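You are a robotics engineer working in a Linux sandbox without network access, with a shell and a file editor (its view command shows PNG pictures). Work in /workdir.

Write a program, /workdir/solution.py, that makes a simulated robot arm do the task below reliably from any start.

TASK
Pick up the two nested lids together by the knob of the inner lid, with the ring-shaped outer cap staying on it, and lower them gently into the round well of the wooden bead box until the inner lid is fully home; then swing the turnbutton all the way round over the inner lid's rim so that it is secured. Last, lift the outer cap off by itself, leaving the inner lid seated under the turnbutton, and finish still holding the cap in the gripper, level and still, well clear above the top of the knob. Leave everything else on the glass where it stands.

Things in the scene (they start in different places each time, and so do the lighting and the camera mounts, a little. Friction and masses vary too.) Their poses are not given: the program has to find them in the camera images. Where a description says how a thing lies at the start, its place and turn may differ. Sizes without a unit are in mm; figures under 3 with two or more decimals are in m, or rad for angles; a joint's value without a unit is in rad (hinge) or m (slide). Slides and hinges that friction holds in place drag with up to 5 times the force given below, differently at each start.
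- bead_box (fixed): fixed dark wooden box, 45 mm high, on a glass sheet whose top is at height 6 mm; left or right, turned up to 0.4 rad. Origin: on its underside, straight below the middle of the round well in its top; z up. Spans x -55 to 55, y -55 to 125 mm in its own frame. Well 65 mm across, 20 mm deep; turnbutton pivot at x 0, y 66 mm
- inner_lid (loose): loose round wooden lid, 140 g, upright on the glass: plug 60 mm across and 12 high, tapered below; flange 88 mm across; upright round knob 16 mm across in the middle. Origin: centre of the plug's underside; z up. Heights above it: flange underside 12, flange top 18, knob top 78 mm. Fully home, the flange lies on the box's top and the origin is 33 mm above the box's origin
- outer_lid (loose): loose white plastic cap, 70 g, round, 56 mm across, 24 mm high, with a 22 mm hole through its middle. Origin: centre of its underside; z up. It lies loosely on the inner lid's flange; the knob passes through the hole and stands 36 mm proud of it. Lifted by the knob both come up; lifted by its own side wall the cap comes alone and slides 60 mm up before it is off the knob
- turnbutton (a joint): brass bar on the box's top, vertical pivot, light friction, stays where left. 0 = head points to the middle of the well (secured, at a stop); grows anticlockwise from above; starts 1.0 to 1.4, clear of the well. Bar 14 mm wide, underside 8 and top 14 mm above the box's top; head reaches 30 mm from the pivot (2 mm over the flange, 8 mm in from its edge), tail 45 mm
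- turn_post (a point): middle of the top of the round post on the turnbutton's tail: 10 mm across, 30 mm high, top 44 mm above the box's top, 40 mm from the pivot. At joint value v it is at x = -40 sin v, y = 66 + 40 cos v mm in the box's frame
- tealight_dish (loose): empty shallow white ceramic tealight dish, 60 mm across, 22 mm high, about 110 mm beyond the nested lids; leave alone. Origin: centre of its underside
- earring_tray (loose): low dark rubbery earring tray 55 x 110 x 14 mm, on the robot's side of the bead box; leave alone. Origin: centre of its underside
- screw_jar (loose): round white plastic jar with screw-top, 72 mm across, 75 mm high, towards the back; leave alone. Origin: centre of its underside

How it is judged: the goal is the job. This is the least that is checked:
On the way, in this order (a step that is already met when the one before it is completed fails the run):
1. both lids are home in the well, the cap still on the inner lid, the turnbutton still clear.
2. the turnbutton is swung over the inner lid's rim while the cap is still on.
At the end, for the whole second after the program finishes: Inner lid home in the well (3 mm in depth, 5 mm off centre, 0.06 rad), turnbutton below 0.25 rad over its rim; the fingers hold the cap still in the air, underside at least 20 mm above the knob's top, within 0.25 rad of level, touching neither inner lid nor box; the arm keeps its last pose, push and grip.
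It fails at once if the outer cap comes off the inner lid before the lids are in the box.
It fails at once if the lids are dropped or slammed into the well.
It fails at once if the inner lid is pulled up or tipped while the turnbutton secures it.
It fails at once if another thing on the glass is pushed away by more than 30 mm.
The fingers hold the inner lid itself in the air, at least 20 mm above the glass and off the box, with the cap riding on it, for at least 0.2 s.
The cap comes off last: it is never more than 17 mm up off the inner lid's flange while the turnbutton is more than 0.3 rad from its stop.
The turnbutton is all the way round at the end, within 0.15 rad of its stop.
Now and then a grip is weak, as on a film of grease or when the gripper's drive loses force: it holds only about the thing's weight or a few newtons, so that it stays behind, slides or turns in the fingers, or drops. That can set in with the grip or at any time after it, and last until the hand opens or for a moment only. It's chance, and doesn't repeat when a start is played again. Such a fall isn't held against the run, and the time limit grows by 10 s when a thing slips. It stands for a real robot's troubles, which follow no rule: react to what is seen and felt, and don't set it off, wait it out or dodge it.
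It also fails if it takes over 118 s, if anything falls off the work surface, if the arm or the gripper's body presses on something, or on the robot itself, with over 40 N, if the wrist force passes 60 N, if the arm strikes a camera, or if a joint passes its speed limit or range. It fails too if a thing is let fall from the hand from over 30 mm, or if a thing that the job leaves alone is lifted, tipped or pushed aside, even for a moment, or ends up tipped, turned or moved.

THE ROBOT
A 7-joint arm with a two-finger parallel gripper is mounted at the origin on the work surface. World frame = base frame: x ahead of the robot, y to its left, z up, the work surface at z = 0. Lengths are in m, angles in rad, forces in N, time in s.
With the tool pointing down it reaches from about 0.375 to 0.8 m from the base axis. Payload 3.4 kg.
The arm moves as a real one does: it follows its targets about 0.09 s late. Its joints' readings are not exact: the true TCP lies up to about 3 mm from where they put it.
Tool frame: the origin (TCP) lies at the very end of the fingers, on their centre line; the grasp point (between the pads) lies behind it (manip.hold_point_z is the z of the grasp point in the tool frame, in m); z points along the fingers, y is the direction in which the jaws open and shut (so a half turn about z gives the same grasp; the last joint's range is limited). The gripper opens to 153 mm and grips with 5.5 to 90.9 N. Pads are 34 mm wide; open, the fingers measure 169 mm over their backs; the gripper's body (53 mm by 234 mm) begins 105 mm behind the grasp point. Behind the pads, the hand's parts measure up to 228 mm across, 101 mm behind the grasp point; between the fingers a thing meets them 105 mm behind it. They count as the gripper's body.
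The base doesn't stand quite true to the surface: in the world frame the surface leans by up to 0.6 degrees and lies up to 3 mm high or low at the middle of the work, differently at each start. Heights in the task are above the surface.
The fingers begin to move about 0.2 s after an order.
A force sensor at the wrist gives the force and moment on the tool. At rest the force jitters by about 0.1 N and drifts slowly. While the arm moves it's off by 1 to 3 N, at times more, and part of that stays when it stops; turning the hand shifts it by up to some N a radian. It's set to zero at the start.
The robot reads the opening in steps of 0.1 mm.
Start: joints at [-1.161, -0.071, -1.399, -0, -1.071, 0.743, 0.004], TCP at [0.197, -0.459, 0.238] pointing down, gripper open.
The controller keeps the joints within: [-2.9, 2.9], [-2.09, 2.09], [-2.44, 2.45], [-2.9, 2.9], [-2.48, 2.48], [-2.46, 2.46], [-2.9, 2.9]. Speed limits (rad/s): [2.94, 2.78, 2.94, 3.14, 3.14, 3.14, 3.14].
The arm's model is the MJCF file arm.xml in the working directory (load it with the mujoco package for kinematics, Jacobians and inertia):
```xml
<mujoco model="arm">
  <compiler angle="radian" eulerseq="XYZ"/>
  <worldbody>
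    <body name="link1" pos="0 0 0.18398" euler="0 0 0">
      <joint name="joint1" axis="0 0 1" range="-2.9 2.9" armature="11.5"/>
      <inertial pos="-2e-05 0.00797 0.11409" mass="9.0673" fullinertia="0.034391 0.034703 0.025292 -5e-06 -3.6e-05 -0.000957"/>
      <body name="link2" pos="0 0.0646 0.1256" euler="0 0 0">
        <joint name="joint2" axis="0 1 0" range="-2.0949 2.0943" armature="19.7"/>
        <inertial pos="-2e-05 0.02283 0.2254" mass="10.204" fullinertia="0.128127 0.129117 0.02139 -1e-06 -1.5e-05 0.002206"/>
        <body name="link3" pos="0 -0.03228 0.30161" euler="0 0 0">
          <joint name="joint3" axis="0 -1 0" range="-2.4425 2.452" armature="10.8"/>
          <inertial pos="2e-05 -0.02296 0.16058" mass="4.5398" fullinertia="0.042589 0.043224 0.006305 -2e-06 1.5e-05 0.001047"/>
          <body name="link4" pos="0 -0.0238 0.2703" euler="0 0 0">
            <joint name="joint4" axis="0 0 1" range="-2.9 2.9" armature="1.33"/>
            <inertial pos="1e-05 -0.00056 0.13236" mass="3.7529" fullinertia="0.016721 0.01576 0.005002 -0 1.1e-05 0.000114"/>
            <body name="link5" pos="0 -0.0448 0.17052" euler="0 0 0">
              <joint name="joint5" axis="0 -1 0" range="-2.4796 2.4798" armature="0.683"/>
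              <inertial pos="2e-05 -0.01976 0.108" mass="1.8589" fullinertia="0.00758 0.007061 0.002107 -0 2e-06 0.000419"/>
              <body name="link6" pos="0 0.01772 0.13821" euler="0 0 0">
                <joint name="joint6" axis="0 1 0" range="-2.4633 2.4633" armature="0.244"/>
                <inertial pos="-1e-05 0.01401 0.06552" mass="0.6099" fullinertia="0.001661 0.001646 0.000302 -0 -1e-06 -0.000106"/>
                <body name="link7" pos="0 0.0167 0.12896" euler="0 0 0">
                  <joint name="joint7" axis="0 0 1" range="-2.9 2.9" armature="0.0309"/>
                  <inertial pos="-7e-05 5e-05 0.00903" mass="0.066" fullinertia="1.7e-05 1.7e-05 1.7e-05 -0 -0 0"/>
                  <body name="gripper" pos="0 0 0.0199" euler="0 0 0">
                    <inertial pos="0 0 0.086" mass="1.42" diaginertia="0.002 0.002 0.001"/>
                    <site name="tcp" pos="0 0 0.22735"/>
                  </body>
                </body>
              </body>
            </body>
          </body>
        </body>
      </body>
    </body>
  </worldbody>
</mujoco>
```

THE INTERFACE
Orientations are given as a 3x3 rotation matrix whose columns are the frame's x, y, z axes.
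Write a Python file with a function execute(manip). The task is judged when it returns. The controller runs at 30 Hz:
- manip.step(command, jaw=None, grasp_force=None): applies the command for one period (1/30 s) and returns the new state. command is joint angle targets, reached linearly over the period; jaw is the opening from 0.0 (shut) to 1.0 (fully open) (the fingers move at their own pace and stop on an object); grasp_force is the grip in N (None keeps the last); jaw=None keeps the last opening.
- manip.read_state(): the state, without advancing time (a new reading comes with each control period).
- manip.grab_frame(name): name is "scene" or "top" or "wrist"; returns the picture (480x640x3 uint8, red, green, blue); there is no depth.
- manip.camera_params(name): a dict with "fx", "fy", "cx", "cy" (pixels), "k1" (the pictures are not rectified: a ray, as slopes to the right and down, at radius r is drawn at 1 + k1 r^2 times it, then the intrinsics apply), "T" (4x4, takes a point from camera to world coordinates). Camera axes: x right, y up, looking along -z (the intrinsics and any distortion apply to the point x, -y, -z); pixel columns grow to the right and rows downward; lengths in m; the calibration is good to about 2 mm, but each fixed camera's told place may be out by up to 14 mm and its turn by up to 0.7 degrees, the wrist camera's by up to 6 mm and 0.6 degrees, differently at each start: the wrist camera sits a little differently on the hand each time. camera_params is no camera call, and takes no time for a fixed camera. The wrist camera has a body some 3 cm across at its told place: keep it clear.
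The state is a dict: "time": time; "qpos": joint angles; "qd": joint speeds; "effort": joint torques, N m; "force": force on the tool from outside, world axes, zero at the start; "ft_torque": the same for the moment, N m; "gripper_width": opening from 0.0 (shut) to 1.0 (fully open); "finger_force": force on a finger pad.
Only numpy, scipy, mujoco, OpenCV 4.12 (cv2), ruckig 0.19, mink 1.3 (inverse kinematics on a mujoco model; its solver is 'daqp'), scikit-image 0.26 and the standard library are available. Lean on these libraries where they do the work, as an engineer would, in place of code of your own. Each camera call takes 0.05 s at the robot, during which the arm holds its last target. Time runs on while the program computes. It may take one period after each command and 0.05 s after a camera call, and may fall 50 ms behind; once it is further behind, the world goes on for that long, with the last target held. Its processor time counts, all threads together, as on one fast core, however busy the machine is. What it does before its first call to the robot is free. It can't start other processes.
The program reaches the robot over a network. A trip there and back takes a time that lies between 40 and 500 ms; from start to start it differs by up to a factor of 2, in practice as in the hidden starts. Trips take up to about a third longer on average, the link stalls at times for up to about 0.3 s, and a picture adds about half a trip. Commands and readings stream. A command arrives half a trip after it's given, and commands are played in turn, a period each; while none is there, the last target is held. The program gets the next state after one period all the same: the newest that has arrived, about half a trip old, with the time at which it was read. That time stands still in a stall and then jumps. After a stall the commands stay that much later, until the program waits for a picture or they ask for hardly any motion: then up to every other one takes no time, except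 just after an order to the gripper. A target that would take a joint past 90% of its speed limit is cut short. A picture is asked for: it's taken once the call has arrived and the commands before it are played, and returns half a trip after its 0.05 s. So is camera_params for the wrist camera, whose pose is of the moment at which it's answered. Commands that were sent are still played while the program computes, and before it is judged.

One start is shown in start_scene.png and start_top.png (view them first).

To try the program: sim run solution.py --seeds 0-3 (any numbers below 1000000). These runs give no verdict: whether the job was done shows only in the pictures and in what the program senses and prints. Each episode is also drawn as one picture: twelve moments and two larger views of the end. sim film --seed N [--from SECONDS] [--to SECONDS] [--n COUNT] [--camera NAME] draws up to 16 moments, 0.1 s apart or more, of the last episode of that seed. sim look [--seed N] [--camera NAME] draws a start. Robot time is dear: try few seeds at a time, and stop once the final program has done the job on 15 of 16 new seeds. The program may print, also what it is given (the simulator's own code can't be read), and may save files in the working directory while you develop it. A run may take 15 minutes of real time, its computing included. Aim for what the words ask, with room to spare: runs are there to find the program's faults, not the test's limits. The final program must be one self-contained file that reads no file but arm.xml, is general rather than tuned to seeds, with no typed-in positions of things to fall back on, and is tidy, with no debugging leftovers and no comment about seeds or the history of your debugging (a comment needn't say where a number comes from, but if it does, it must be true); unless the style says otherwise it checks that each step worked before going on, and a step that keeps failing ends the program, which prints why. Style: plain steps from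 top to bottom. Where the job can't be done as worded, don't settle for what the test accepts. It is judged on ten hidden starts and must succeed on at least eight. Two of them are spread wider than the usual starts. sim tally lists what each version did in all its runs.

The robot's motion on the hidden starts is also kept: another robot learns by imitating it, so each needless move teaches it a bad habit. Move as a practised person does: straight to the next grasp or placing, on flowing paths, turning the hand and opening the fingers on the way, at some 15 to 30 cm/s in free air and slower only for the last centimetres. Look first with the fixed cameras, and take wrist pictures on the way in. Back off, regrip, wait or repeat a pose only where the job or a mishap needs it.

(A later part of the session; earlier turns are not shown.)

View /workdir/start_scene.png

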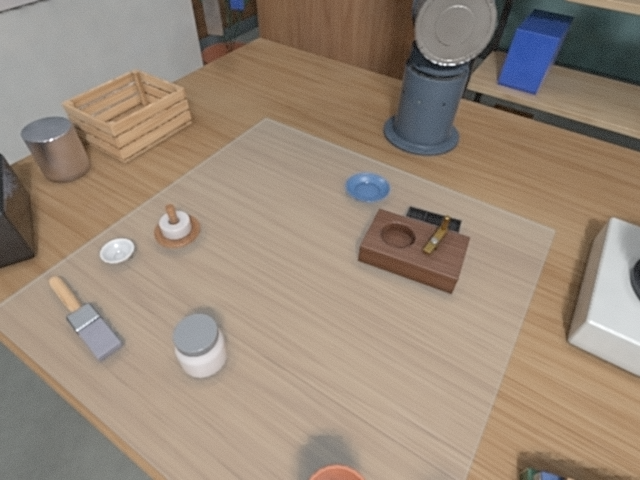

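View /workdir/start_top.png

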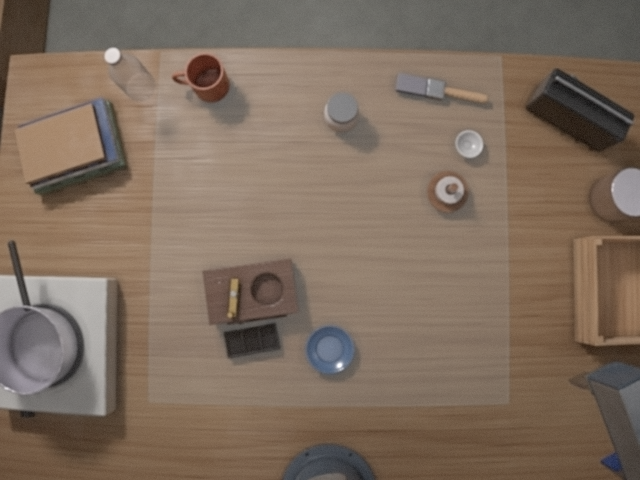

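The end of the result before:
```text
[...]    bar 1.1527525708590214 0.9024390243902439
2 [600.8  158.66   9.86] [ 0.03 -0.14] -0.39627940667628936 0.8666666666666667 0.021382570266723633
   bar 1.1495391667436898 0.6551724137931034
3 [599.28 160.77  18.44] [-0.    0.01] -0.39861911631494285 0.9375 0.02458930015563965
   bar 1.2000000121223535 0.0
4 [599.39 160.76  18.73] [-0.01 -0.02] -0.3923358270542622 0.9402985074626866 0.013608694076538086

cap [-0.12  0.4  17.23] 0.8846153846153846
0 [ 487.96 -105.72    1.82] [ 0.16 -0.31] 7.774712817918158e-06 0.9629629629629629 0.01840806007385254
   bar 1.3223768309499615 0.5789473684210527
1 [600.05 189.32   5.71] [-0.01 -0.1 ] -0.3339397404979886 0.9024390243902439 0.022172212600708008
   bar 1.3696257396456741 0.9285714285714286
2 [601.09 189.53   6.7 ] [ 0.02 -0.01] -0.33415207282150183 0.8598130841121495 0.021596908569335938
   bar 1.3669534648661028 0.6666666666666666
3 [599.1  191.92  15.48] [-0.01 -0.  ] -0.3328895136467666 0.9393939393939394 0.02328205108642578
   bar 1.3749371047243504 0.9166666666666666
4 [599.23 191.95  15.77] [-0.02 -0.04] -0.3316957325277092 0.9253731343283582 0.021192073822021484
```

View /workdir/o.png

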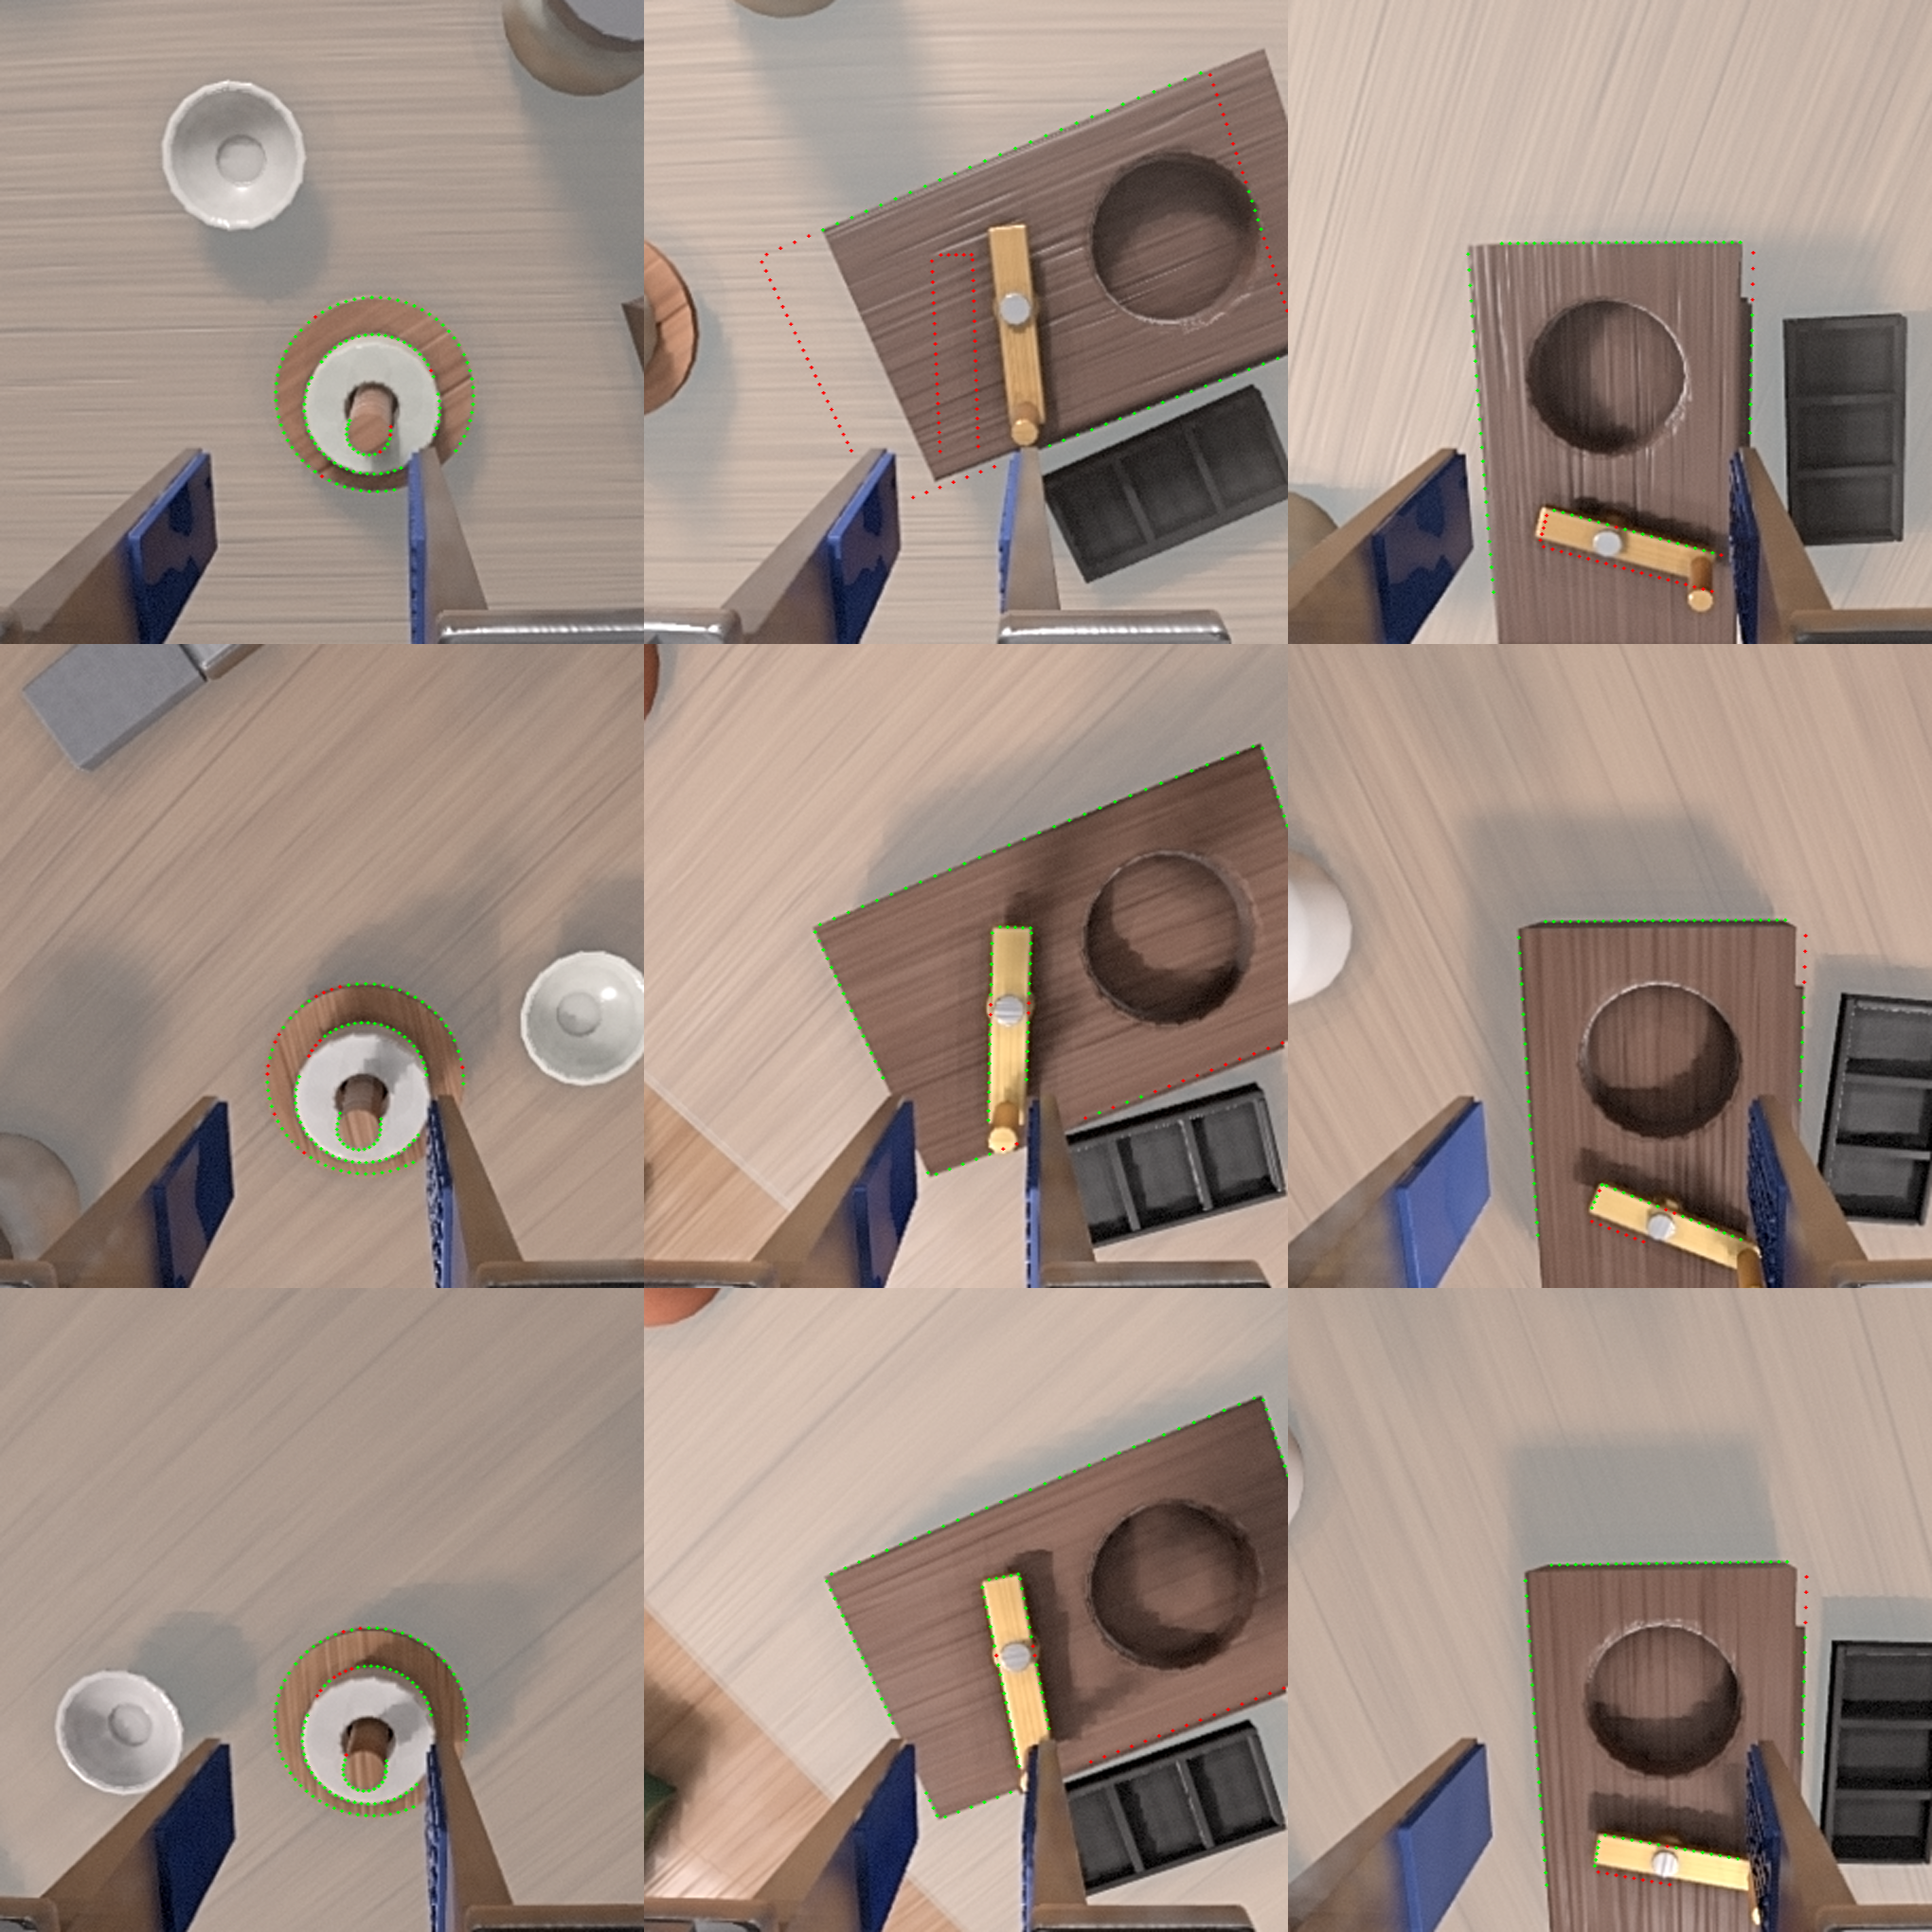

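```bash
cd /workdir; cat > solution.py <<'E'
"""Seat the nested lids in the bead box, swing the turnbutton shut, lift the cap off.

The top camera finds things roughly. On the way in to each grasp or placing, one
wrist picture fixes them exactly, by fitting their known outlines to its edges.
Lengths are in m, angles in rad, forces in N.
"""
import cv2
import mink
import mujoco
import numpy as np
from ruckig import InputParameter, Ruckig, Trajectory
from scipy.optimize import least_squares
from scipy.spatial.transform import Rotation

# The things, each in its own frame.
GLASS = 0.006
BOX_TOP, HOME_HEIGHT = 0.045, 0.033
FLANGE_RADIUS, FLANGE_UNDER, FLANGE_TOP = 0.044, 0.012, 0.018
KNOB_RADIUS, KNOB_TOP = 0.008, 0.078
CAP_RADIUS, CAP_HEIGHT = 0.028, 0.024
PIVOT = (0.0, 0.066, BOX_TOP)
POST_ARM, POST_RADIUS, POST_TOP = 0.040, 0.005, 0.044

# The robot.
DT = 1 / 30
JAW_SPAN = 0.153
INNER_REACH = 0.42
WRIST_LIMIT = 2.75
MODEL = mujoco.MjModel.from_xml_path("arm.xml")
DATA = mujoco.MjData(MODEL)

# How the job is done. Grip heights are those of the fingertips in the thing's frame.
FAST, BRISK, SLOW, CREEP = 0.28, 0.15, 0.04, 0.008
KNOB_GRIP, POST_GRIP, CAP_GRIP = 0.049, 0.024, 0.006
KNOB_FORCE, POST_FORCE, CAP_FORCE = 18.0, 8.0, 18.0
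KNOB_JAW, POST_JAW, CAP_JAW = 0.045, 0.034, 0.082
CARRY_HEIGHT = GLASS + BOX_TOP + POST_TOP + 0.014
CAP_CLEARANCE = 0.035
TRIES = 4
UP = np.array([0.0, 0.0, 1.0])


class Failure(Exception):
    """The job can't go on."""


# ---------------------------------------------------------------- geometry

def frame(place, yaw=0.0, lean=(0.0, 0.0)):
    """A 4x4 pose: turned by yaw about z, then leaned by a level rotation vector."""
    T = np.eye(4)
    T[:3, :3] = (Rotation.from_rotvec([*lean, 0]) * Rotation.from_rotvec([0, 0, yaw])).as_matrix()
    T[:3, 3] = place
    return T


def apply(T, points):
    return np.asarray(points) @ T[:3, :3].T + T[:3, 3]


def yaw_of(T):
    return np.arctan2(T[1, 0], T[0, 0])


def lean_of(T):
    """The level rotation vector that takes the vertical to T's z axis."""
    axis = np.cross(UP, T[:3, 2])[:2]
    return axis / np.sinc(np.arccos(np.clip(T[2, 2], -1, 1)) / np.pi)


def tilt_of(T):
    return np.linalg.norm(lean_of(T))


def hand_pose(place, heading, lean=(0.0, 0.0)):
    """Fingertip place, the jaws' heading seen from above, and the lean from straight down."""
    return np.r_[place, heading, lean]


def hand_frame(pose):
    T = frame(pose[:3], pose[3], pose[4:])
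    T[:3, :3] = T[:3, :3] @ [[0, 1, 0], [1, 0, 0], [0, 0, -1]]
    return T


def raised(pose, height):
    return pose + [0, 0, height, 0, 0, 0]


def tcp_frame(joints):
    DATA.qpos[:] = joints
    mujoco.mj_kinematics(MODEL, DATA)
    T = frame(DATA.site("tcp").xpos)
    T[:3, :3] = DATA.site("tcp").xmat.reshape(3, 3)
    return T


# ---------------------------------------------------------------- outlines
# An outline has a row for each point: its place and its tangent, running
# anticlockwise as the camera at `eye` (in the thing's frame) sees it.

def line(a, b, count):
    a, b = np.array(a, float), np.array(b, float)
    share = (np.arange(count)[:, None] + 0.5) / count
    return np.hstack([a + share * (b - a), np.tile((b - a) / np.linalg.norm(b - a), (count, 1))])


def circle(radius, z, count):
    angle = np.arange(count) * 2 * np.pi / count
    c, s = np.cos(angle), np.sin(angle)
    return np.column_stack([radius * c, radius * s, np.full(count, z), -s, c, np.zeros(count)])


def three_sides(corners, z, counts):
    return np.vstack([line([*a, z], [*b, z], n) for a, b, n in zip(corners, corners[1:], counts)])


def faces(rim, eye):
    return np.sum(np.cross(rim[:, 3:], UP) * (eye - rim[:, :3]), axis=1) > 0


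def prism(rim, bottom, eye):
    """An upright prism's silhouette: its top rim, but its foot where a wall faces the camera."""
    rim[faces(rim, eye), 2] = bottom
    return rim


def box_outline(eye):
    """Leaves out the side towards the robot, where a drawer front stands proud."""
    corners = [(-0.055, -0.055), (0.055, -0.055), (0.055, 0.125), (-0.055, 0.125)]
    return prism(three_sides(corners, BOX_TOP, (30, 40, 30)), 0.0, eye)


def bar_outline(eye):
    """Leaves out the tail's end, which the post covers."""
    corners = [(-0.007, 0.034), (-0.007, -0.030), (0.007, -0.030), (0.007, 0.034)]
    return prism(three_sides(corners, 0.014, (24, 5, 24)), 0.008, eye)


def flange_outline(eye):
    """The flange is slightly faceted, so on average it looks a little smaller than it is."""
    return prism(circle(0.993 * FLANGE_RADIUS, FLANGE_TOP, 72), FLANGE_UNDER, eye)


def lid_outline(eye):
    tip = circle(KNOB_RADIUS, KNOB_TOP, 32)
    return np.vstack([flange_outline(eye), tip[~faces(tip, eye)]])


def cap_outline(eye):
    return prism(circle(0.993 * CAP_RADIUS, CAP_HEIGHT, 60), 0.0, eye)


def pads_outline(opening):
    """The blue faces of the two finger pads, in the tool frame."""
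    x, face, back, tip = 0.016, opening / 2, opening / 2 + 0.002, -0.001
    ends = [([x, face, -0.04], [x, face, tip]), ([x, face, tip], [-x, face, tip]),
            ([-x, back, tip], [-x, back, -0.055]), ([-x, -back, -0.055], [-x, -back, tip]),
            ([-x, -face, tip], [x, -face, tip]), ([x, -face, tip], [x, -face, -0.04])]
    return np.vstack([line(a, b, 15) for a, b in ends])


# ---------------------------------------------------------------- seeing

def sample(channel, pixels):
    return cv2.remap(channel, pixels.astype(np.float32), None, cv2.INTER_LINEAR,
                     borderMode=cv2.BORDER_REPLICATE)


class View:
    """A picture, its camera, and colour channels in which each thing stands out."""

    def __init__(self, image, camera):
        self.camera = camera
        self.eye = camera["T"][:3, 3]
        self.rgb = image.astype(np.float32)
        r, g, b = cv2.split(cv2.GaussianBlur(self.rgb, (0, 0), 0.8) + 4)
        self.red = np.log(r / g)
        self.dark_wood = self.red - 0.2 * np.log(g)
        self.wood = np.log(r / b)
        self.white = -self.wood
        self.brass = (g - b) / 100
        self.blue = (b - r) / 100
        self.clear = np.ones(image.shape[:2], np.uint8)

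    def project(self, points):
        c = self.camera
        p = (points - self.eye) @ c["T"][:3, :3]
        x, y = -p[..., 0] / p[..., 2], p[..., 1] / p[..., 2]
        k = 1 + c["k1"] * np.minimum(x * x + y * y, 1.5)
        return np.stack([c["fx"] * k * x + c["cx"], c["fy"] * k * y + c["cy"]], axis=-1)

    def hide(self, points):
        """Marks the convex hull of these points as covering whatever is behind it."""
        hull = cv2.convexHull(self.project(points).round().astype(np.int32))
        cv2.fillConvexPoly(self.clear, hull, 0)
        cv2.polylines(self.clear, [hull], True, 0, 5)

    def sees(self, pixels):
        return cv2.remap(self.clear, pixels.astype(np.float32), None, cv2.INTER_NEAREST) > 0

    def trace(self, outline, T):
        """An outline's points in the thing's frame, their pixels and their outward normals."""
        edge = outline(apply(np.linalg.inv(T), self.eye))
        pixels = self.project(apply(T, edge[:, :3]))
        along = self.project(apply(T, edge[:, :3] + 1e-4 * edge[:, 3:])) - pixels
        return edge[:, :3], pixels, along[:, ::-1] * [-1, 1] / np.linalg.norm(along, axis=1)[:, None]

    def match(self, channel, height, cell, templates):
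        """Best match of square templates on a level plane: score, place, template index."""
        x, y = np.meshgrid(np.arange(0.15, 0.95, cell), np.arange(-0.5, 0.5, cell), indexing="ij")
        places = np.stack([x, y, np.full_like(x, height)], axis=-1)
        plan = sample(channel, self.project(places))
        scores = np.array([cv2.matchTemplate(plan, t.astype(np.float32), cv2.TM_CCOEFF_NORMED)
                           for t in templates])
        k, i, j = np.unravel_index(scores.argmax(), scores.shape)
        half = len(templates[0]) // 2
        return scores.max(), places[i + half, j + half], k

    def best_of(self, channel, outline, poses):
        """Of several poses, the one whose outline has the most contrast across it."""
        return max(poses, key=lambda T: self.contrast(channel, *self.trace(outline, T)[1:])[0])

    def contrast(self, channel, pixels, normals, shifts=np.zeros((1, 2))):
        at = pixels + shifts[:, None]
        drop = sample(channel, at - 2 * normals) - sample(channel, at + 2 * normals)
        return np.mean(np.clip(drop, -0.15, 0.15) * self.sees(at), axis=1)

    def shift(self, channel, outline, T, radius):
        """Slides a pose sideways, by up to radius, to where its outline has the most contrast."""
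        _, pixels, normals = self.trace(outline, T)
        per_metre = (self.project(T[:3, 3] + 1e-3 * np.eye(3)[:2]) - self.project(T[:3, 3])) / 1e-3
        steps = np.arange(-radius, radius + 1e-6, 0.002)
        offsets = np.stack(np.meshgrid(steps, steps), axis=-1).reshape(-1, 2)
        best = self.contrast(channel, pixels, normals, offsets @ per_metre).argmax()
        return frame([*offsets[best], 0]) @ T

    def edges(self, channel, pixels, normals, reach, sharp):
        """Finds the channel's fall along each normal: its pixel, and whether there is one."""
        steps = np.arange(-reach - 1, reach + 1.01, 0.25)
        rays = pixels[:, None] + steps[:, None] * normals[:, None]
        profile = sample(channel, rays)
        drop, steps = profile[:, :-8] - profile[:, 8:], steps[4:-4]
        if sharp:
            colour = sample(self.rgb, rays)
            strength = np.linalg.norm(colour[:, 1:-7] - colour[:, 7:-1], axis=2)
        else:
            strength = drop * np.exp(-0.5 * (steps / reach) ** 2)
        peak = strength.argmax(axis=1)
        real = (drop[np.arange(len(peak)), peak] > 0.02) & (abs(steps[peak]) < reach)
        return pixels + steps[peak, None] * normals, real

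    def fit(self, channel, outline, guess, spread, reaches=(8, 4, 2), sharp=True):
        """Refines a pose until its outline lies on the picture's edges.

        spread says how far off the guess may be: sideways, in height, in lean and in yaw.
        With sharp, the last pass uses the full colour, whose edges are crisper than a channel's.
        Returns the pose and the share of its visible outline that lies on an edge.
        """
        scale = np.repeat(spread, (2, 1, 2, 1))

        def moved(change):
            T = guess.copy()
            T[:3, :3] = Rotation.from_rotvec((change * scale)[3:]).as_matrix() @ guess[:3, :3]
            T[:3, 3] += (change * scale)[:3]
            return T

        def misses(change):
            return np.sum((self.project(apply(moved(change), points)) - found) * normals, axis=1)

        def residuals(change):
            miss = misses(change)[real] / max(0.7, reach / 4)
            return np.r_[np.sign(miss) * np.sqrt(np.log1p(miss * miss)), change]

        change = np.zeros(6)
        for reach in reaches:
            points, pixels, normals = self.trace(outline, moved(change))
            seen = self.sees(pixels[None])[0]
            if seen.mean() < 0.25:
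                return guess, 0.0
            points, pixels, normals = points[seen], pixels[seen], normals[seen]
            found, real = self.edges(channel, pixels, normals, reach, sharp and reach == reaches[-1])
            change = least_squares(residuals, change, method="lm", xtol=1e-3, ftol=1e-3, max_nfev=50).x
        return moved(change), np.mean(real & (abs(misses(change)) < 1.0))


def spot_lids(view):
    """Searches the whole work area for a white cap within a wooden flange."""
    cell = 0.002
    r = np.hypot(*np.mgrid[-27:28, -27:28]) * cell
    target = np.select([r < KNOB_RADIUS, r < CAP_RADIUS, r < FLANGE_RADIUS], [0.5, -0.6, 1.0], 0.0)
    score, place, _ = view.match(view.red, GLASS + FLANGE_TOP + CAP_HEIGHT / 2, cell, [target])
    return frame([*place[:2], GLASS]), score


def spot_box(view):
    """Searches the whole work area for the box's dark top."""
    cell, yaws = 0.003, np.arange(-0.8, 0.81, 0.08)
    grid = np.dstack([*np.mgrid[-40:41, -40:41] * cell, np.zeros((81, 81))])
    tops = [np.all(abs(apply(frame([0, 0, 0], -yaw), grid)) < [0.055, 0.090, 1], axis=2) for yaw in yaws]
    score, place, k = view.match(view.dark_wood, GLASS + BOX_TOP, cell, tops)
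    return frame([*place[:2], GLASS], yaws[k]) @ frame([0, -0.035, 0]), score


def measure_box(view, guess, radius):
    guess = view.shift(view.dark_wood, box_outline, guess, radius)
    return view.fit(view.dark_wood, box_outline, guess, (0.004, 0.004, 0.005, 0.03))


def measure_turnbutton(view, box):
    """Returns the bar's frame (origin under the pivot), its joint value and the fit's share."""
    guesses = [box @ frame(PIVOT, value) for value in np.arange(-0.1, 1.8, 0.06)]
    guess = view.best_of(view.brass, bar_outline, guesses)
    bar, share = view.fit(view.brass, bar_outline, guess, (0.002, 0.0005, 0.001, 0.1), (5, 3, 2))
    return bar, yaw_of(bar) - yaw_of(box), share


def measure_lid(view, guess, radius):
    guess = view.shift(view.wood, lid_outline, guess, radius)
    return view.fit(view.wood, lid_outline, guess, (0.004, 0.004, 0.03, 1e-6))


def measure_cap(view, guess):
    return view.fit(view.white, cap_outline, guess, (0.003, 0.002, 0.01, 1e-6), (6, 3, 2))


def is_home(lid, box):
    offset = apply(np.linalg.inv(box), lid[:3, 3]) - [0, 0, HOME_HEIGHT]
    return np.hypot(*offset[:2]) < 0.006 and abs(offset[2]) < 0.006 and tilt_of(lid) < 0.08


# ---------------------------------------------------------------- moving

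def profile(length, speed):
    """Distance covered by the end of each period in a jerk-limited move from rest to rest."""
    limits, motion = InputParameter(1), Trajectory(1)
    limits.target_position = [length]
    limits.max_velocity, limits.max_acceleration, limits.max_jerk = [speed], [0.9], [6.0]
    Ruckig(1).calculate(limits, motion)
    return np.array([motion.at_time(t)[0][0] for t in np.arange(DT, motion.duration + DT, DT)])


class Robot:
    """Hand-space motion, the gripper, and the wrist camera."""

    def __init__(self, manip):
        self.manip = manip
        self.state = manip.read_state()
        self.joints = mink.Configuration(MODEL, self.state["qpos"])
        self.reach_task = mink.FrameTask("tcp", "site", position_cost=1.0, orientation_cost=0.5)
        self.posture_task = mink.PostureTask(MODEL, cost=1e-3 * np.array([0, 1, 1, 1, 1, 1, 0]))
        self.posture_task.set_target(self.state["qpos"])
        hand = self.hand()
        self.pose = hand_pose(hand[:3, 3], np.arctan2(hand[1, 1], hand[0, 1]))
        self.camera = manip.camera_params("wrist")
        self.mount = np.linalg.inv(hand) @ self.camera["T"]

    def hand(self):
        return tcp_frame(self.state["qpos"])

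    def opening(self):
        return self.state["gripper_width"] * JAW_SPAN

    def step(self, pose, jaw=None, force=None):
        self.pose = pose
        self.reach_task.set_target(mink.SE3.from_matrix(hand_frame(pose)))
        for _ in range(2):
            tasks = [self.reach_task, self.posture_task]
            self.joints.integrate_inplace(mink.solve_ik(self.joints, tasks, 1.0, "daqp", damping=1e-4), 1.0)
        self.state = self.manip.step(self.joints.q, None if jaw is None else jaw / JAW_SPAN, force)

    def follow(self, path, jaw=None, until=None):
        """Plays a path. Once until() is true, brakes along it and returns False."""
        for i, pose in enumerate(path):
            speed = np.linalg.norm((pose - self.pose)[:3]) / DT
            self.step(pose, jaw if i == 0 else None)
            if until and until():
                for at in i + np.cumsum(np.linspace(1, 0, int(speed / 1.5 / DT) + 2)[1:-1]):
                    self.step(np.array([np.interp(at, np.arange(len(path)), axis) for axis in path.T]))
                return False
        return True

    def move(self, *legs, jaw=None, until=None):
        """Runs straight legs (goal, speed, blend); the next starts `blend` before a leg's end."""
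        parts, begin, start = [], 0, self.pose
        for goal, speed, blend in legs:
            change = goal - start
            length = max(np.linalg.norm(change[:3]), 0.18 * np.linalg.norm(change[3:]), 1e-5)
            covered = profile(length, speed)
            parts.append((begin, np.diff(covered, prepend=0)[:, None] * change / length))
            begin += np.searchsorted(covered, length - blend - 1e-9) + 1
            start = goal
        steps = np.zeros((max(first + len(part) for first, part in parts), 6))
        for first, part in parts:
            steps[first:first + len(part)] += part
        return self.follow(self.pose + np.cumsum(steps, axis=0), jaw, until)

    def across(self, start, goal):
        """Legs for a fast crossing, bowed outwards if the straight line comes too near the base."""
        change = goal - start
        share = np.clip(-start[:2] @ change[:2] / max(change[:2] @ change[:2], 1e-9), 0, 1)
        via = start + share * change
        radius = np.hypot(*via[:2])
        if not 0.15 < share < 0.85 or radius > INNER_REACH:
            return [(goal, FAST, 0)]
        via[:2] *= (INNER_REACH + 0.01) / radius
        return [(via, FAST, 0.07), (goal, FAST, 0)]

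    def wait(self, until, seconds):
        for _ in range(round(seconds / DT)):
            if until():
                return True
            self.step(self.pose)
        return False

    def holds(self, width):
        return abs(self.opening() - width) < 0.004

    def grip(self, width, force):
        """Shuts the fingers; true if they press on something of the expected width."""
        self.step(self.pose, 0.0, force)
        self.wait(lambda: self.opening() < width - 0.004 or self.state["finger_force"] > 0.7 * force, 2.0)
        return self.holds(width)

    def release(self, jaw):
        clear = min(self.opening() + 0.005, jaw - 0.002)
        self.step(self.pose, jaw)
        if not self.wait(lambda: self.opening() > clear, 3.0):
            raise Failure("the fingers don't open")

    def pushed(self, direction, limit):
        """A test that turns true once the force along direction has grown by limit."""
        rest = self.state["force"]
        return lambda: (self.state["force"] - rest) @ direction > limit

    def fixed_view(self, name):
        return View(self.manip.grab_frame(name), self.manip.camera_params(name))

    def calibrate(self):
        """Corrects the wrist camera's told mount from where it sees the open finger pads."""
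        hand, pads = self.hand(), pads_outline(self.opening())
        view = View(self.manip.grab_frame("wrist"), self.camera)
        seen, share = view.fit(view.blue, lambda eye: pads, hand, (0.004, 0.004, 0.003, 0.003),
                               (20, 10, 5, 3, 3), sharp=False)
        if share < 0.6:
            raise Failure("the wrist camera doesn't show the finger pads")
        self.mount = np.linalg.inv(seen) @ hand @ self.mount

    def look(self):
        """A wrist picture, with what the fingers and the gripper's body cover marked."""
        for _ in range(2):
            self.step(self.pose)
        image = self.manip.grab_frame("wrist")
        self.state = self.manip.read_state()
        hand = self.hand()
        view = View(image, dict(self.camera, T=hand @ self.mount))
        section = [(0.0, 0.0), (0.008, 0.0), (0.0, -0.1), (0.02, -0.1)]
        for side in (1, -1):
            view.hide(apply(hand, [(x, side * (self.opening() / 2 + y), z)
                                   for x in (-0.017, 0.017) for y, z in section]))
        view.hide(apply(hand, [(x, y, -0.116) for x in (-0.028, 0.06) for y in (-0.11, -0.02, 0.07)]))
        return view


def reachable_heading(place, heading):
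    """The nearest heading that keeps the last joint inside its range at this place."""
    neutral = np.arctan2(place[1], place[0]) + np.pi / 2
    return np.clip(heading, neutral - WRIST_LIMIT, neutral + WRIST_LIMIT)


def over(thing, height, heading):
    """The hand pose on a thing's own axis, at a height in its frame."""
    place = apply(thing, [0, 0, height])
    lean = lean_of(thing) if tilt_of(thing) > 0.08 else (0.0, 0.0)
    return hand_pose(place, reachable_heading(place, heading), lean)


# ---------------------------------------------------------------- the steps

def survey(robot):
    """Rough poses of the lids and the box, and the turnbutton's value, from the top camera."""
    for _ in range(TRIES):
        view = robot.fixed_view("top")
        (lid, lid_score), (box, box_score) = spot_lids(view), spot_box(view)
        if min(lid_score, box_score) > 0.5:
            box, _ = view.fit(view.dark_wood, box_outline, box, (0.005, 0.001, 0.001, 0.05), (5, 3), False)
            lid, _ = view.fit(view.wood, flange_outline, lid, (0.005, 0.001, 0.001, 1e-6), (4, 2), False)
            return lid, box, np.clip(measure_turnbutton(view, box)[1], 1.0, 1.4)
    raise Failure("the top camera doesn't show the lids and the box")


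def execute(manip):
    robot = Robot(manip)
    robot.calibrate()
    lid, box, value = survey(robot)
    heading = yaw_of(box) + value

    robot.move(*robot.across(robot.pose, over(lid, KNOB_TOP + 0.04, heading)), jaw=0.075)
    view = robot.look()
    seen, share = measure_lid(view, lid, 0.036)
    box[:2, 3] += (seen - lid)[:2, 3]
    lid = seen
    grasp = over(lid, KNOB_GRIP, heading)
    robot.move((raised(grasp, 0.015), BRISK, 0.004), (grasp, 2 * SLOW, 0), jaw=KNOB_JAW)
    print("grip", robot.grip(2 * KNOB_RADIUS, KNOB_FORCE))
    held = np.linalg.inv(hand_frame(grasp)) @ lid
    top = hand_pose([*grasp[:2], CARRY_HEIGHT + KNOB_GRIP], heading)
    hover = hand_pose([*box[:2, 3], top[2]], heading)
    print("carry", robot.move((top, FAST, 0.05), *robot.across(top, hover), until=lambda: not robot.holds(2 * KNOB_RADIUS)))
    view = robot.look()
    hand = robot.hand()
    lid, share = view.fit(view.wood, flange_outline, hand @ held, (0.002, 0.005, 0.01, 1e-6), (12, 6, 3, 2))
    view.hide(apply(lid, circle(FLANGE_RADIUS, FLANGE_TOP, 24)[:, :3]))
    box, share = measure_box(view, box, 0.03)
    home = hand_pose(hand[:3, 3] + apply(box, [0, 0, HOME_HEIGHT]) - lid[:3, 3], heading)
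    print("home", home, "held shift", (lid - hand @ held)[:3, 3])
    robot.move((raised(home, 0.016), BRISK, 0.003), (raised(home, 0.002), SLOW, 0.0005),
               (raised(home, -0.004), CREEP, 0), until=robot.pushed(UP, 6))
    robot.wait(lambda: False, 0.7)
    robot.release(POST_JAW)

    bar = box @ frame(PIVOT, value)
    post = bar @ frame([0, POST_ARM, 0])
    clear = KNOB_TOP + HOME_HEIGHT - BOX_TOP + 0.014
    hover = over(post, clear, heading)
    robot.move((hand_pose([*robot.pose[:2], hover[2]], heading), FAST, 0.008), (hover, FAST, 0))
    view = robot.look()
    box, share = measure_box(view, box, 0.004)
    lid, share = measure_lid(view, box @ frame([0, 0, HOME_HEIGHT]), 0.004)
    print("is home", is_home(lid, box), apply(np.linalg.inv(box), lid[:3, 3]))
    bar, value, share = measure_turnbutton(view, box)

    def at_post(v):
        return over(frame(bar[:3, 3], yaw_of(box) + v) @ frame([0, POST_ARM, 0]), POST_GRIP, yaw_of(box) + v)
    robot.move((raised(at_post(value), 0.015), BRISK, 0.004), (at_post(value), 2 * SLOW, 0))
    print("grip", robot.grip(2 * POST_RADIUS, POST_FORCE))
    robot.follow(np.array([at_post(value - s / POST_ARM) for s in profile(POST_ARM * (value + 0.02), SLOW)]))
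    robot.wait(lambda: False, 0.7)
    robot.release(POST_JAW)
    heading = robot.pose[3]
    hover = over(lid, KNOB_TOP + 0.02, heading)
    robot.move((hand_pose([*robot.pose[:2], hover[2]], heading), FAST, 0.02), (hover, FAST, 0), jaw=CAP_JAW)
    view = robot.look()
    print("value", value, measure_turnbutton(view, box)[1:])
    lid, share = measure_lid(view, lid, 0.004)
    cap, share = measure_cap(view, lid @ frame([0, 0, FLANGE_TOP]))
    print("cap off", (cap - lid)[:3, 3])
    grasp = over(lid, FLANGE_TOP + CAP_GRIP, heading)
    robot.move((raised(grasp, 0.015), BRISK, 0.004), (grasp, 2 * SLOW, 0))
    print("grip", robot.grip(2 * CAP_RADIUS, CAP_FORCE))
    robot.move((raised(grasp, KNOB_TOP - FLANGE_TOP + CAP_CLEARANCE), BRISK, 0))
    view = robot.look()
    cap, share = measure_cap(view, frame(robot.pose[:3] - CAP_GRIP * UP))
    print("cap", cap[:3, 3] - robot.pose[:3], robot.opening())
E
cat > wrap.py <<'E'

# ---- development logging ----
import pickle as _pk, time as _t
_L={'steps':[],'shots':[],'fits':[]}
_step,_fit,_vi,_exec=Robot.step,View.fit,View.__init__,execute
def _s(self,pose,jaw=None,force=None):
    _step(self,pose,jaw,force);s=self.state;_L['now']=s['time']
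    _L['steps'].append(np.r_[s['time'],pose[:4],self.hand()[:3,3],s['force'],self.opening(),s['finger_force'],s['qpos']])
def _v(self,image,camera):
    _vi(self,image,camera);self.n=len(_L['shots']);_L['shots'].append((image,camera,_L.get('now',0),self.clear))
def _f(self,channel,outline,guess,*a,**k):
    T,sh=_fit(self,channel,outline,guess,*a,**k)
    _L['fits'].append((self.n,outline.__name__,T,sh,self.trace(outline,T)[1],guess))
    return T,sh
Robot.step,View.fit,View.__init__=_s,_f,_v
def execute(manip):
    np.set_printoptions(precision=4,suppress=True)
    name='data/r_%d.pkl'%(_t.time_ns()//1000%10**11)
    try: _exec(manip)
    finally:
        print(name);_pk.dump(_L,open(name,'wb'))
E
cat > go.sh <<'E'
cat solution.py wrap.py $2 > dev.py; sim run dev.py --seeds $1 | tee last.txt
E
cat > show.py <<'E'
import pickle,sys,re,numpy as np,cv2
np.set_printoptions(precision=1,suppress=True,linewidth=200)
def load(seed=None):
    out={}
    for b in re.split(r'(?m)^seed ',open('last.txt').read()):
        m=re.search(r'data/r_\d+.pkl',b)
        if m: out[int(b.split(':')[0])]=pickle.load(open(m.group(),'rb'))
    return out
if __name__=='__main__':
  R=load();rows=[]
  for s in map(int,sys.argv[1:]):
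    L=R[s];ims=[];print('seed',s)
    for n,(im,cam,t,clear) in enumerate(L['shots']):
        im=im.copy();im[(cv2.morphologyEx(clear,cv2.MORPH_GRADIENT,np.ones((2,2)))>0)]=(255,0,255)
        im=cv2.resize(im,None,fx=1.5,fy=1.5,interpolation=cv2.INTER_CUBIC)
        for k,name,T,sh,px,g in L['fits']:
            if k==n:
                if n>1:print(n,'%.1f'%t,name,T[:3,3]*1e3,T[:2,2]*57.3,'%.3f %.2f'%(np.arctan2(T[1,0],T[0,0]),sh))
                for a in px: cv2.circle(im,tuple((((a+.5)*1.5-.5)*16).astype(int)),16,(0,255,0),-1,cv2.LINE_AA,4)
        if n>1: ims.append(im[60:560,200:700])
    while len(ims)%5: ims.append(ims[0]*0)
    rows+=[np.hstack(ims[i:i+5]) for i in range(0,len(ims),5)]
  cv2.imwrite('o.png',np.vstack(rows)[...,::-1])
E
sh go.sh 0-2; python show.py 0 1 2
```

View /workdir/o.png

```text
seed 0: ran (26.66 s, 0.07 s of it while the program computed)
  peaks (forces smoothed over 0.04 s; joint_speed as a share of its limit): {'wrist_N': 35.52, 'joint_speed': 0.32}
  printed:
    grip True
    carry True
    home [0.6011 0.1611 0.0873 0.7464 0.     0.    ] held shift [ 0.0004 -0.0017  0.0048]
    is home True [0.002  0.0009 0.0344]
    grip True
    value 1.1530214569624848 (np.float64(0.028585291041721306), np.float64(0.6578947368421053))
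    cap off [-0.0001  0.0047  0.0134]
    grip True
    cap [ 0.0003  0.0015 -0.0103] 0.05610066710268148
    data/r_21642819160.pkl
seed 1: ran (25.07 s, 0.06 s of it while the program computed)
  peaks (forces smoothed over 0.04 s; joint_speed as a share of its limit): {'wrist_N': 31.27, 'joint_speed': 0.34}
  printed:
    grip True
    carry True
    home [ 0.5805 -0.1522  0.0853  1.6524  0.      0.    ] held shift [0.0005 0.0003 0.0021]
    is home True [0.0016 0.0013 0.0323]
    grip True
    value 1.2924003676820097 (np.float64(0.011515698209839442), np.float64(0.5714285714285714))
    cap off [-0.0004  0.0004  0.0196]
    grip True
    cap [ 0.0005 -0.0009 -0.0059] 0.05610066710268148
    data/r_21642816390.pkl
seed 2: ran (27.93 s, 0.09 s of it while the program computed)
  peaks (forces smoothed over 0.04 s; joint_speed as a share of its limit): {'wrist_N': 38.78, 'joint_speed': 0.32}
  printed:
    grip True
    carry True
    home [0.5996 0.1895 0.0826 1.0375 0.     0.    ] held shift [ 0.0011 -0.      0.006 ]
    is home True [ 0.0003 -0.0017  0.0332]
    grip True
    value 1.3653717768552647 (np.float64(0.021780613003084703), np.float64(0.8181818181818182))
    cap off [0.001  0.0031 0.0143]
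    grip True
    cap [ 0.0006  0.0021 -0.0086] 0.05635683453237409
    data/r_21642811461.pkl
seed 0 drawn, picture: /workdir/pics/film_18_0.png
seed 1 drawn, picture: /workdir/pics/film_18_1.png
seed 2 drawn, picture: /workdir/pics/film_18_2.png
3 run
seed 0
2 4.3 lid_outline [ 666.8 -128.1    6.4] [ 0.2 -0.4] 0.000 0.90
3 9.0 flange_outline [602.7 162.7 113.6] [ 0.2 -0.6] -0.001 0.24
3 9.0 box_outline [601.3 159.8  10.1] [ 0.  -0.1] -0.397 1.00
4 14.0 box_outline [600.  158.3   9.3] [ 0.1 -0.1] -0.397 1.00
4 14.0 lid_outline [602.3 158.3  43.7] [-0.6  0.2] -0.397 0.18
4 14.0 bar_outline [625.4 219.3  54.2] [ 0.1 -0.1] 0.756 0.89
5 20.7 bar_outline [626.2 218.9  54.3] [ 0.1 -0.1] -0.368 0.66
5 20.7 lid_outline [603.8 158.1  43.3] [-0.6  2.6] -0.396 0.27
5 20.7 cap_outline [603.7 162.8  56.7] [-0.6  2.3] -0.396 0.87
6 24.4 cap_outline [603.8 160.7 152. ] [-0.1  0.1] 0.000 0.97
seed 1
2 4.2 lid_outline [549.7  92.7   4.3] [1.1 0. ] -0.000 0.95
3 8.4 flange_outline [ 575.4 -154.3  111. ] [1.2 0. ] 0.002 0.12
3 8.4 box_outline [ 579.9 -152.     5.4] [0.2 0.1] 0.359 1.00
4 13.5 box_outline [ 582.3 -155.     4.4] [0.3 0.1] 0.354 1.00
4 13.5 lid_outline [ 583.5 -153.1   36.7] [ 0.7 -0.4] 0.354 0.14
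4 13.5 bar_outline [559.9 -92.9  49.2] [0.3 0.1] 1.646 0.70
5 19.8 bar_outline [561.4 -92.3  49.4] [0.3 0.1] 0.365 0.57
5 19.8 lid_outline [ 583.4 -147.6   35. ] [ 0.2 -0.4] 0.354 0.21
5 19.8 cap_outline [ 583.  -147.2   54.5] [ 0.2 -0.4] 0.354 0.92
6 23.1 cap_outline [ 583.9 -148.6  148.1] [-0.2  0. ] 0.000 0.68
seed 2
2 4.3 lid_outline [ 488.2 -106.4    3.8] [ 0.4 -0.4] 0.000 0.96
3 9.3 flange_outline [602.6 193.9 114.8] [ 0.5 -0.4] -0.001 0.27
3 9.3 box_outline [600.3 189.9   6.6] [ 0.1 -0.1] -0.336 1.00
4 14.7 box_outline [600.  188.1   5.8] [ 0.2 -0.1] -0.336 1.00
4 14.7 lid_outline [599.8 186.3  39. ] [0.2 0.5] -0.336 0.17
4 14.7 bar_outline [621.8 250.8  50.8] [ 0.2 -0.1] 1.029 0.89
5 21.8 bar_outline [622.4 253.1  50.8] [ 0.2 -0.1] -0.314 0.82
5 21.8 lid_outline [598.8 187.9  39.6] [1.4 1.7] -0.336 0.22
5 21.8 cap_outline [599.8 191.   53.9] [1.2 1.6] -0.336 0.93
6 25.6 cap_outline [600.  190.7 149.9] [-0.1  0.1] 0.000 0.91
```

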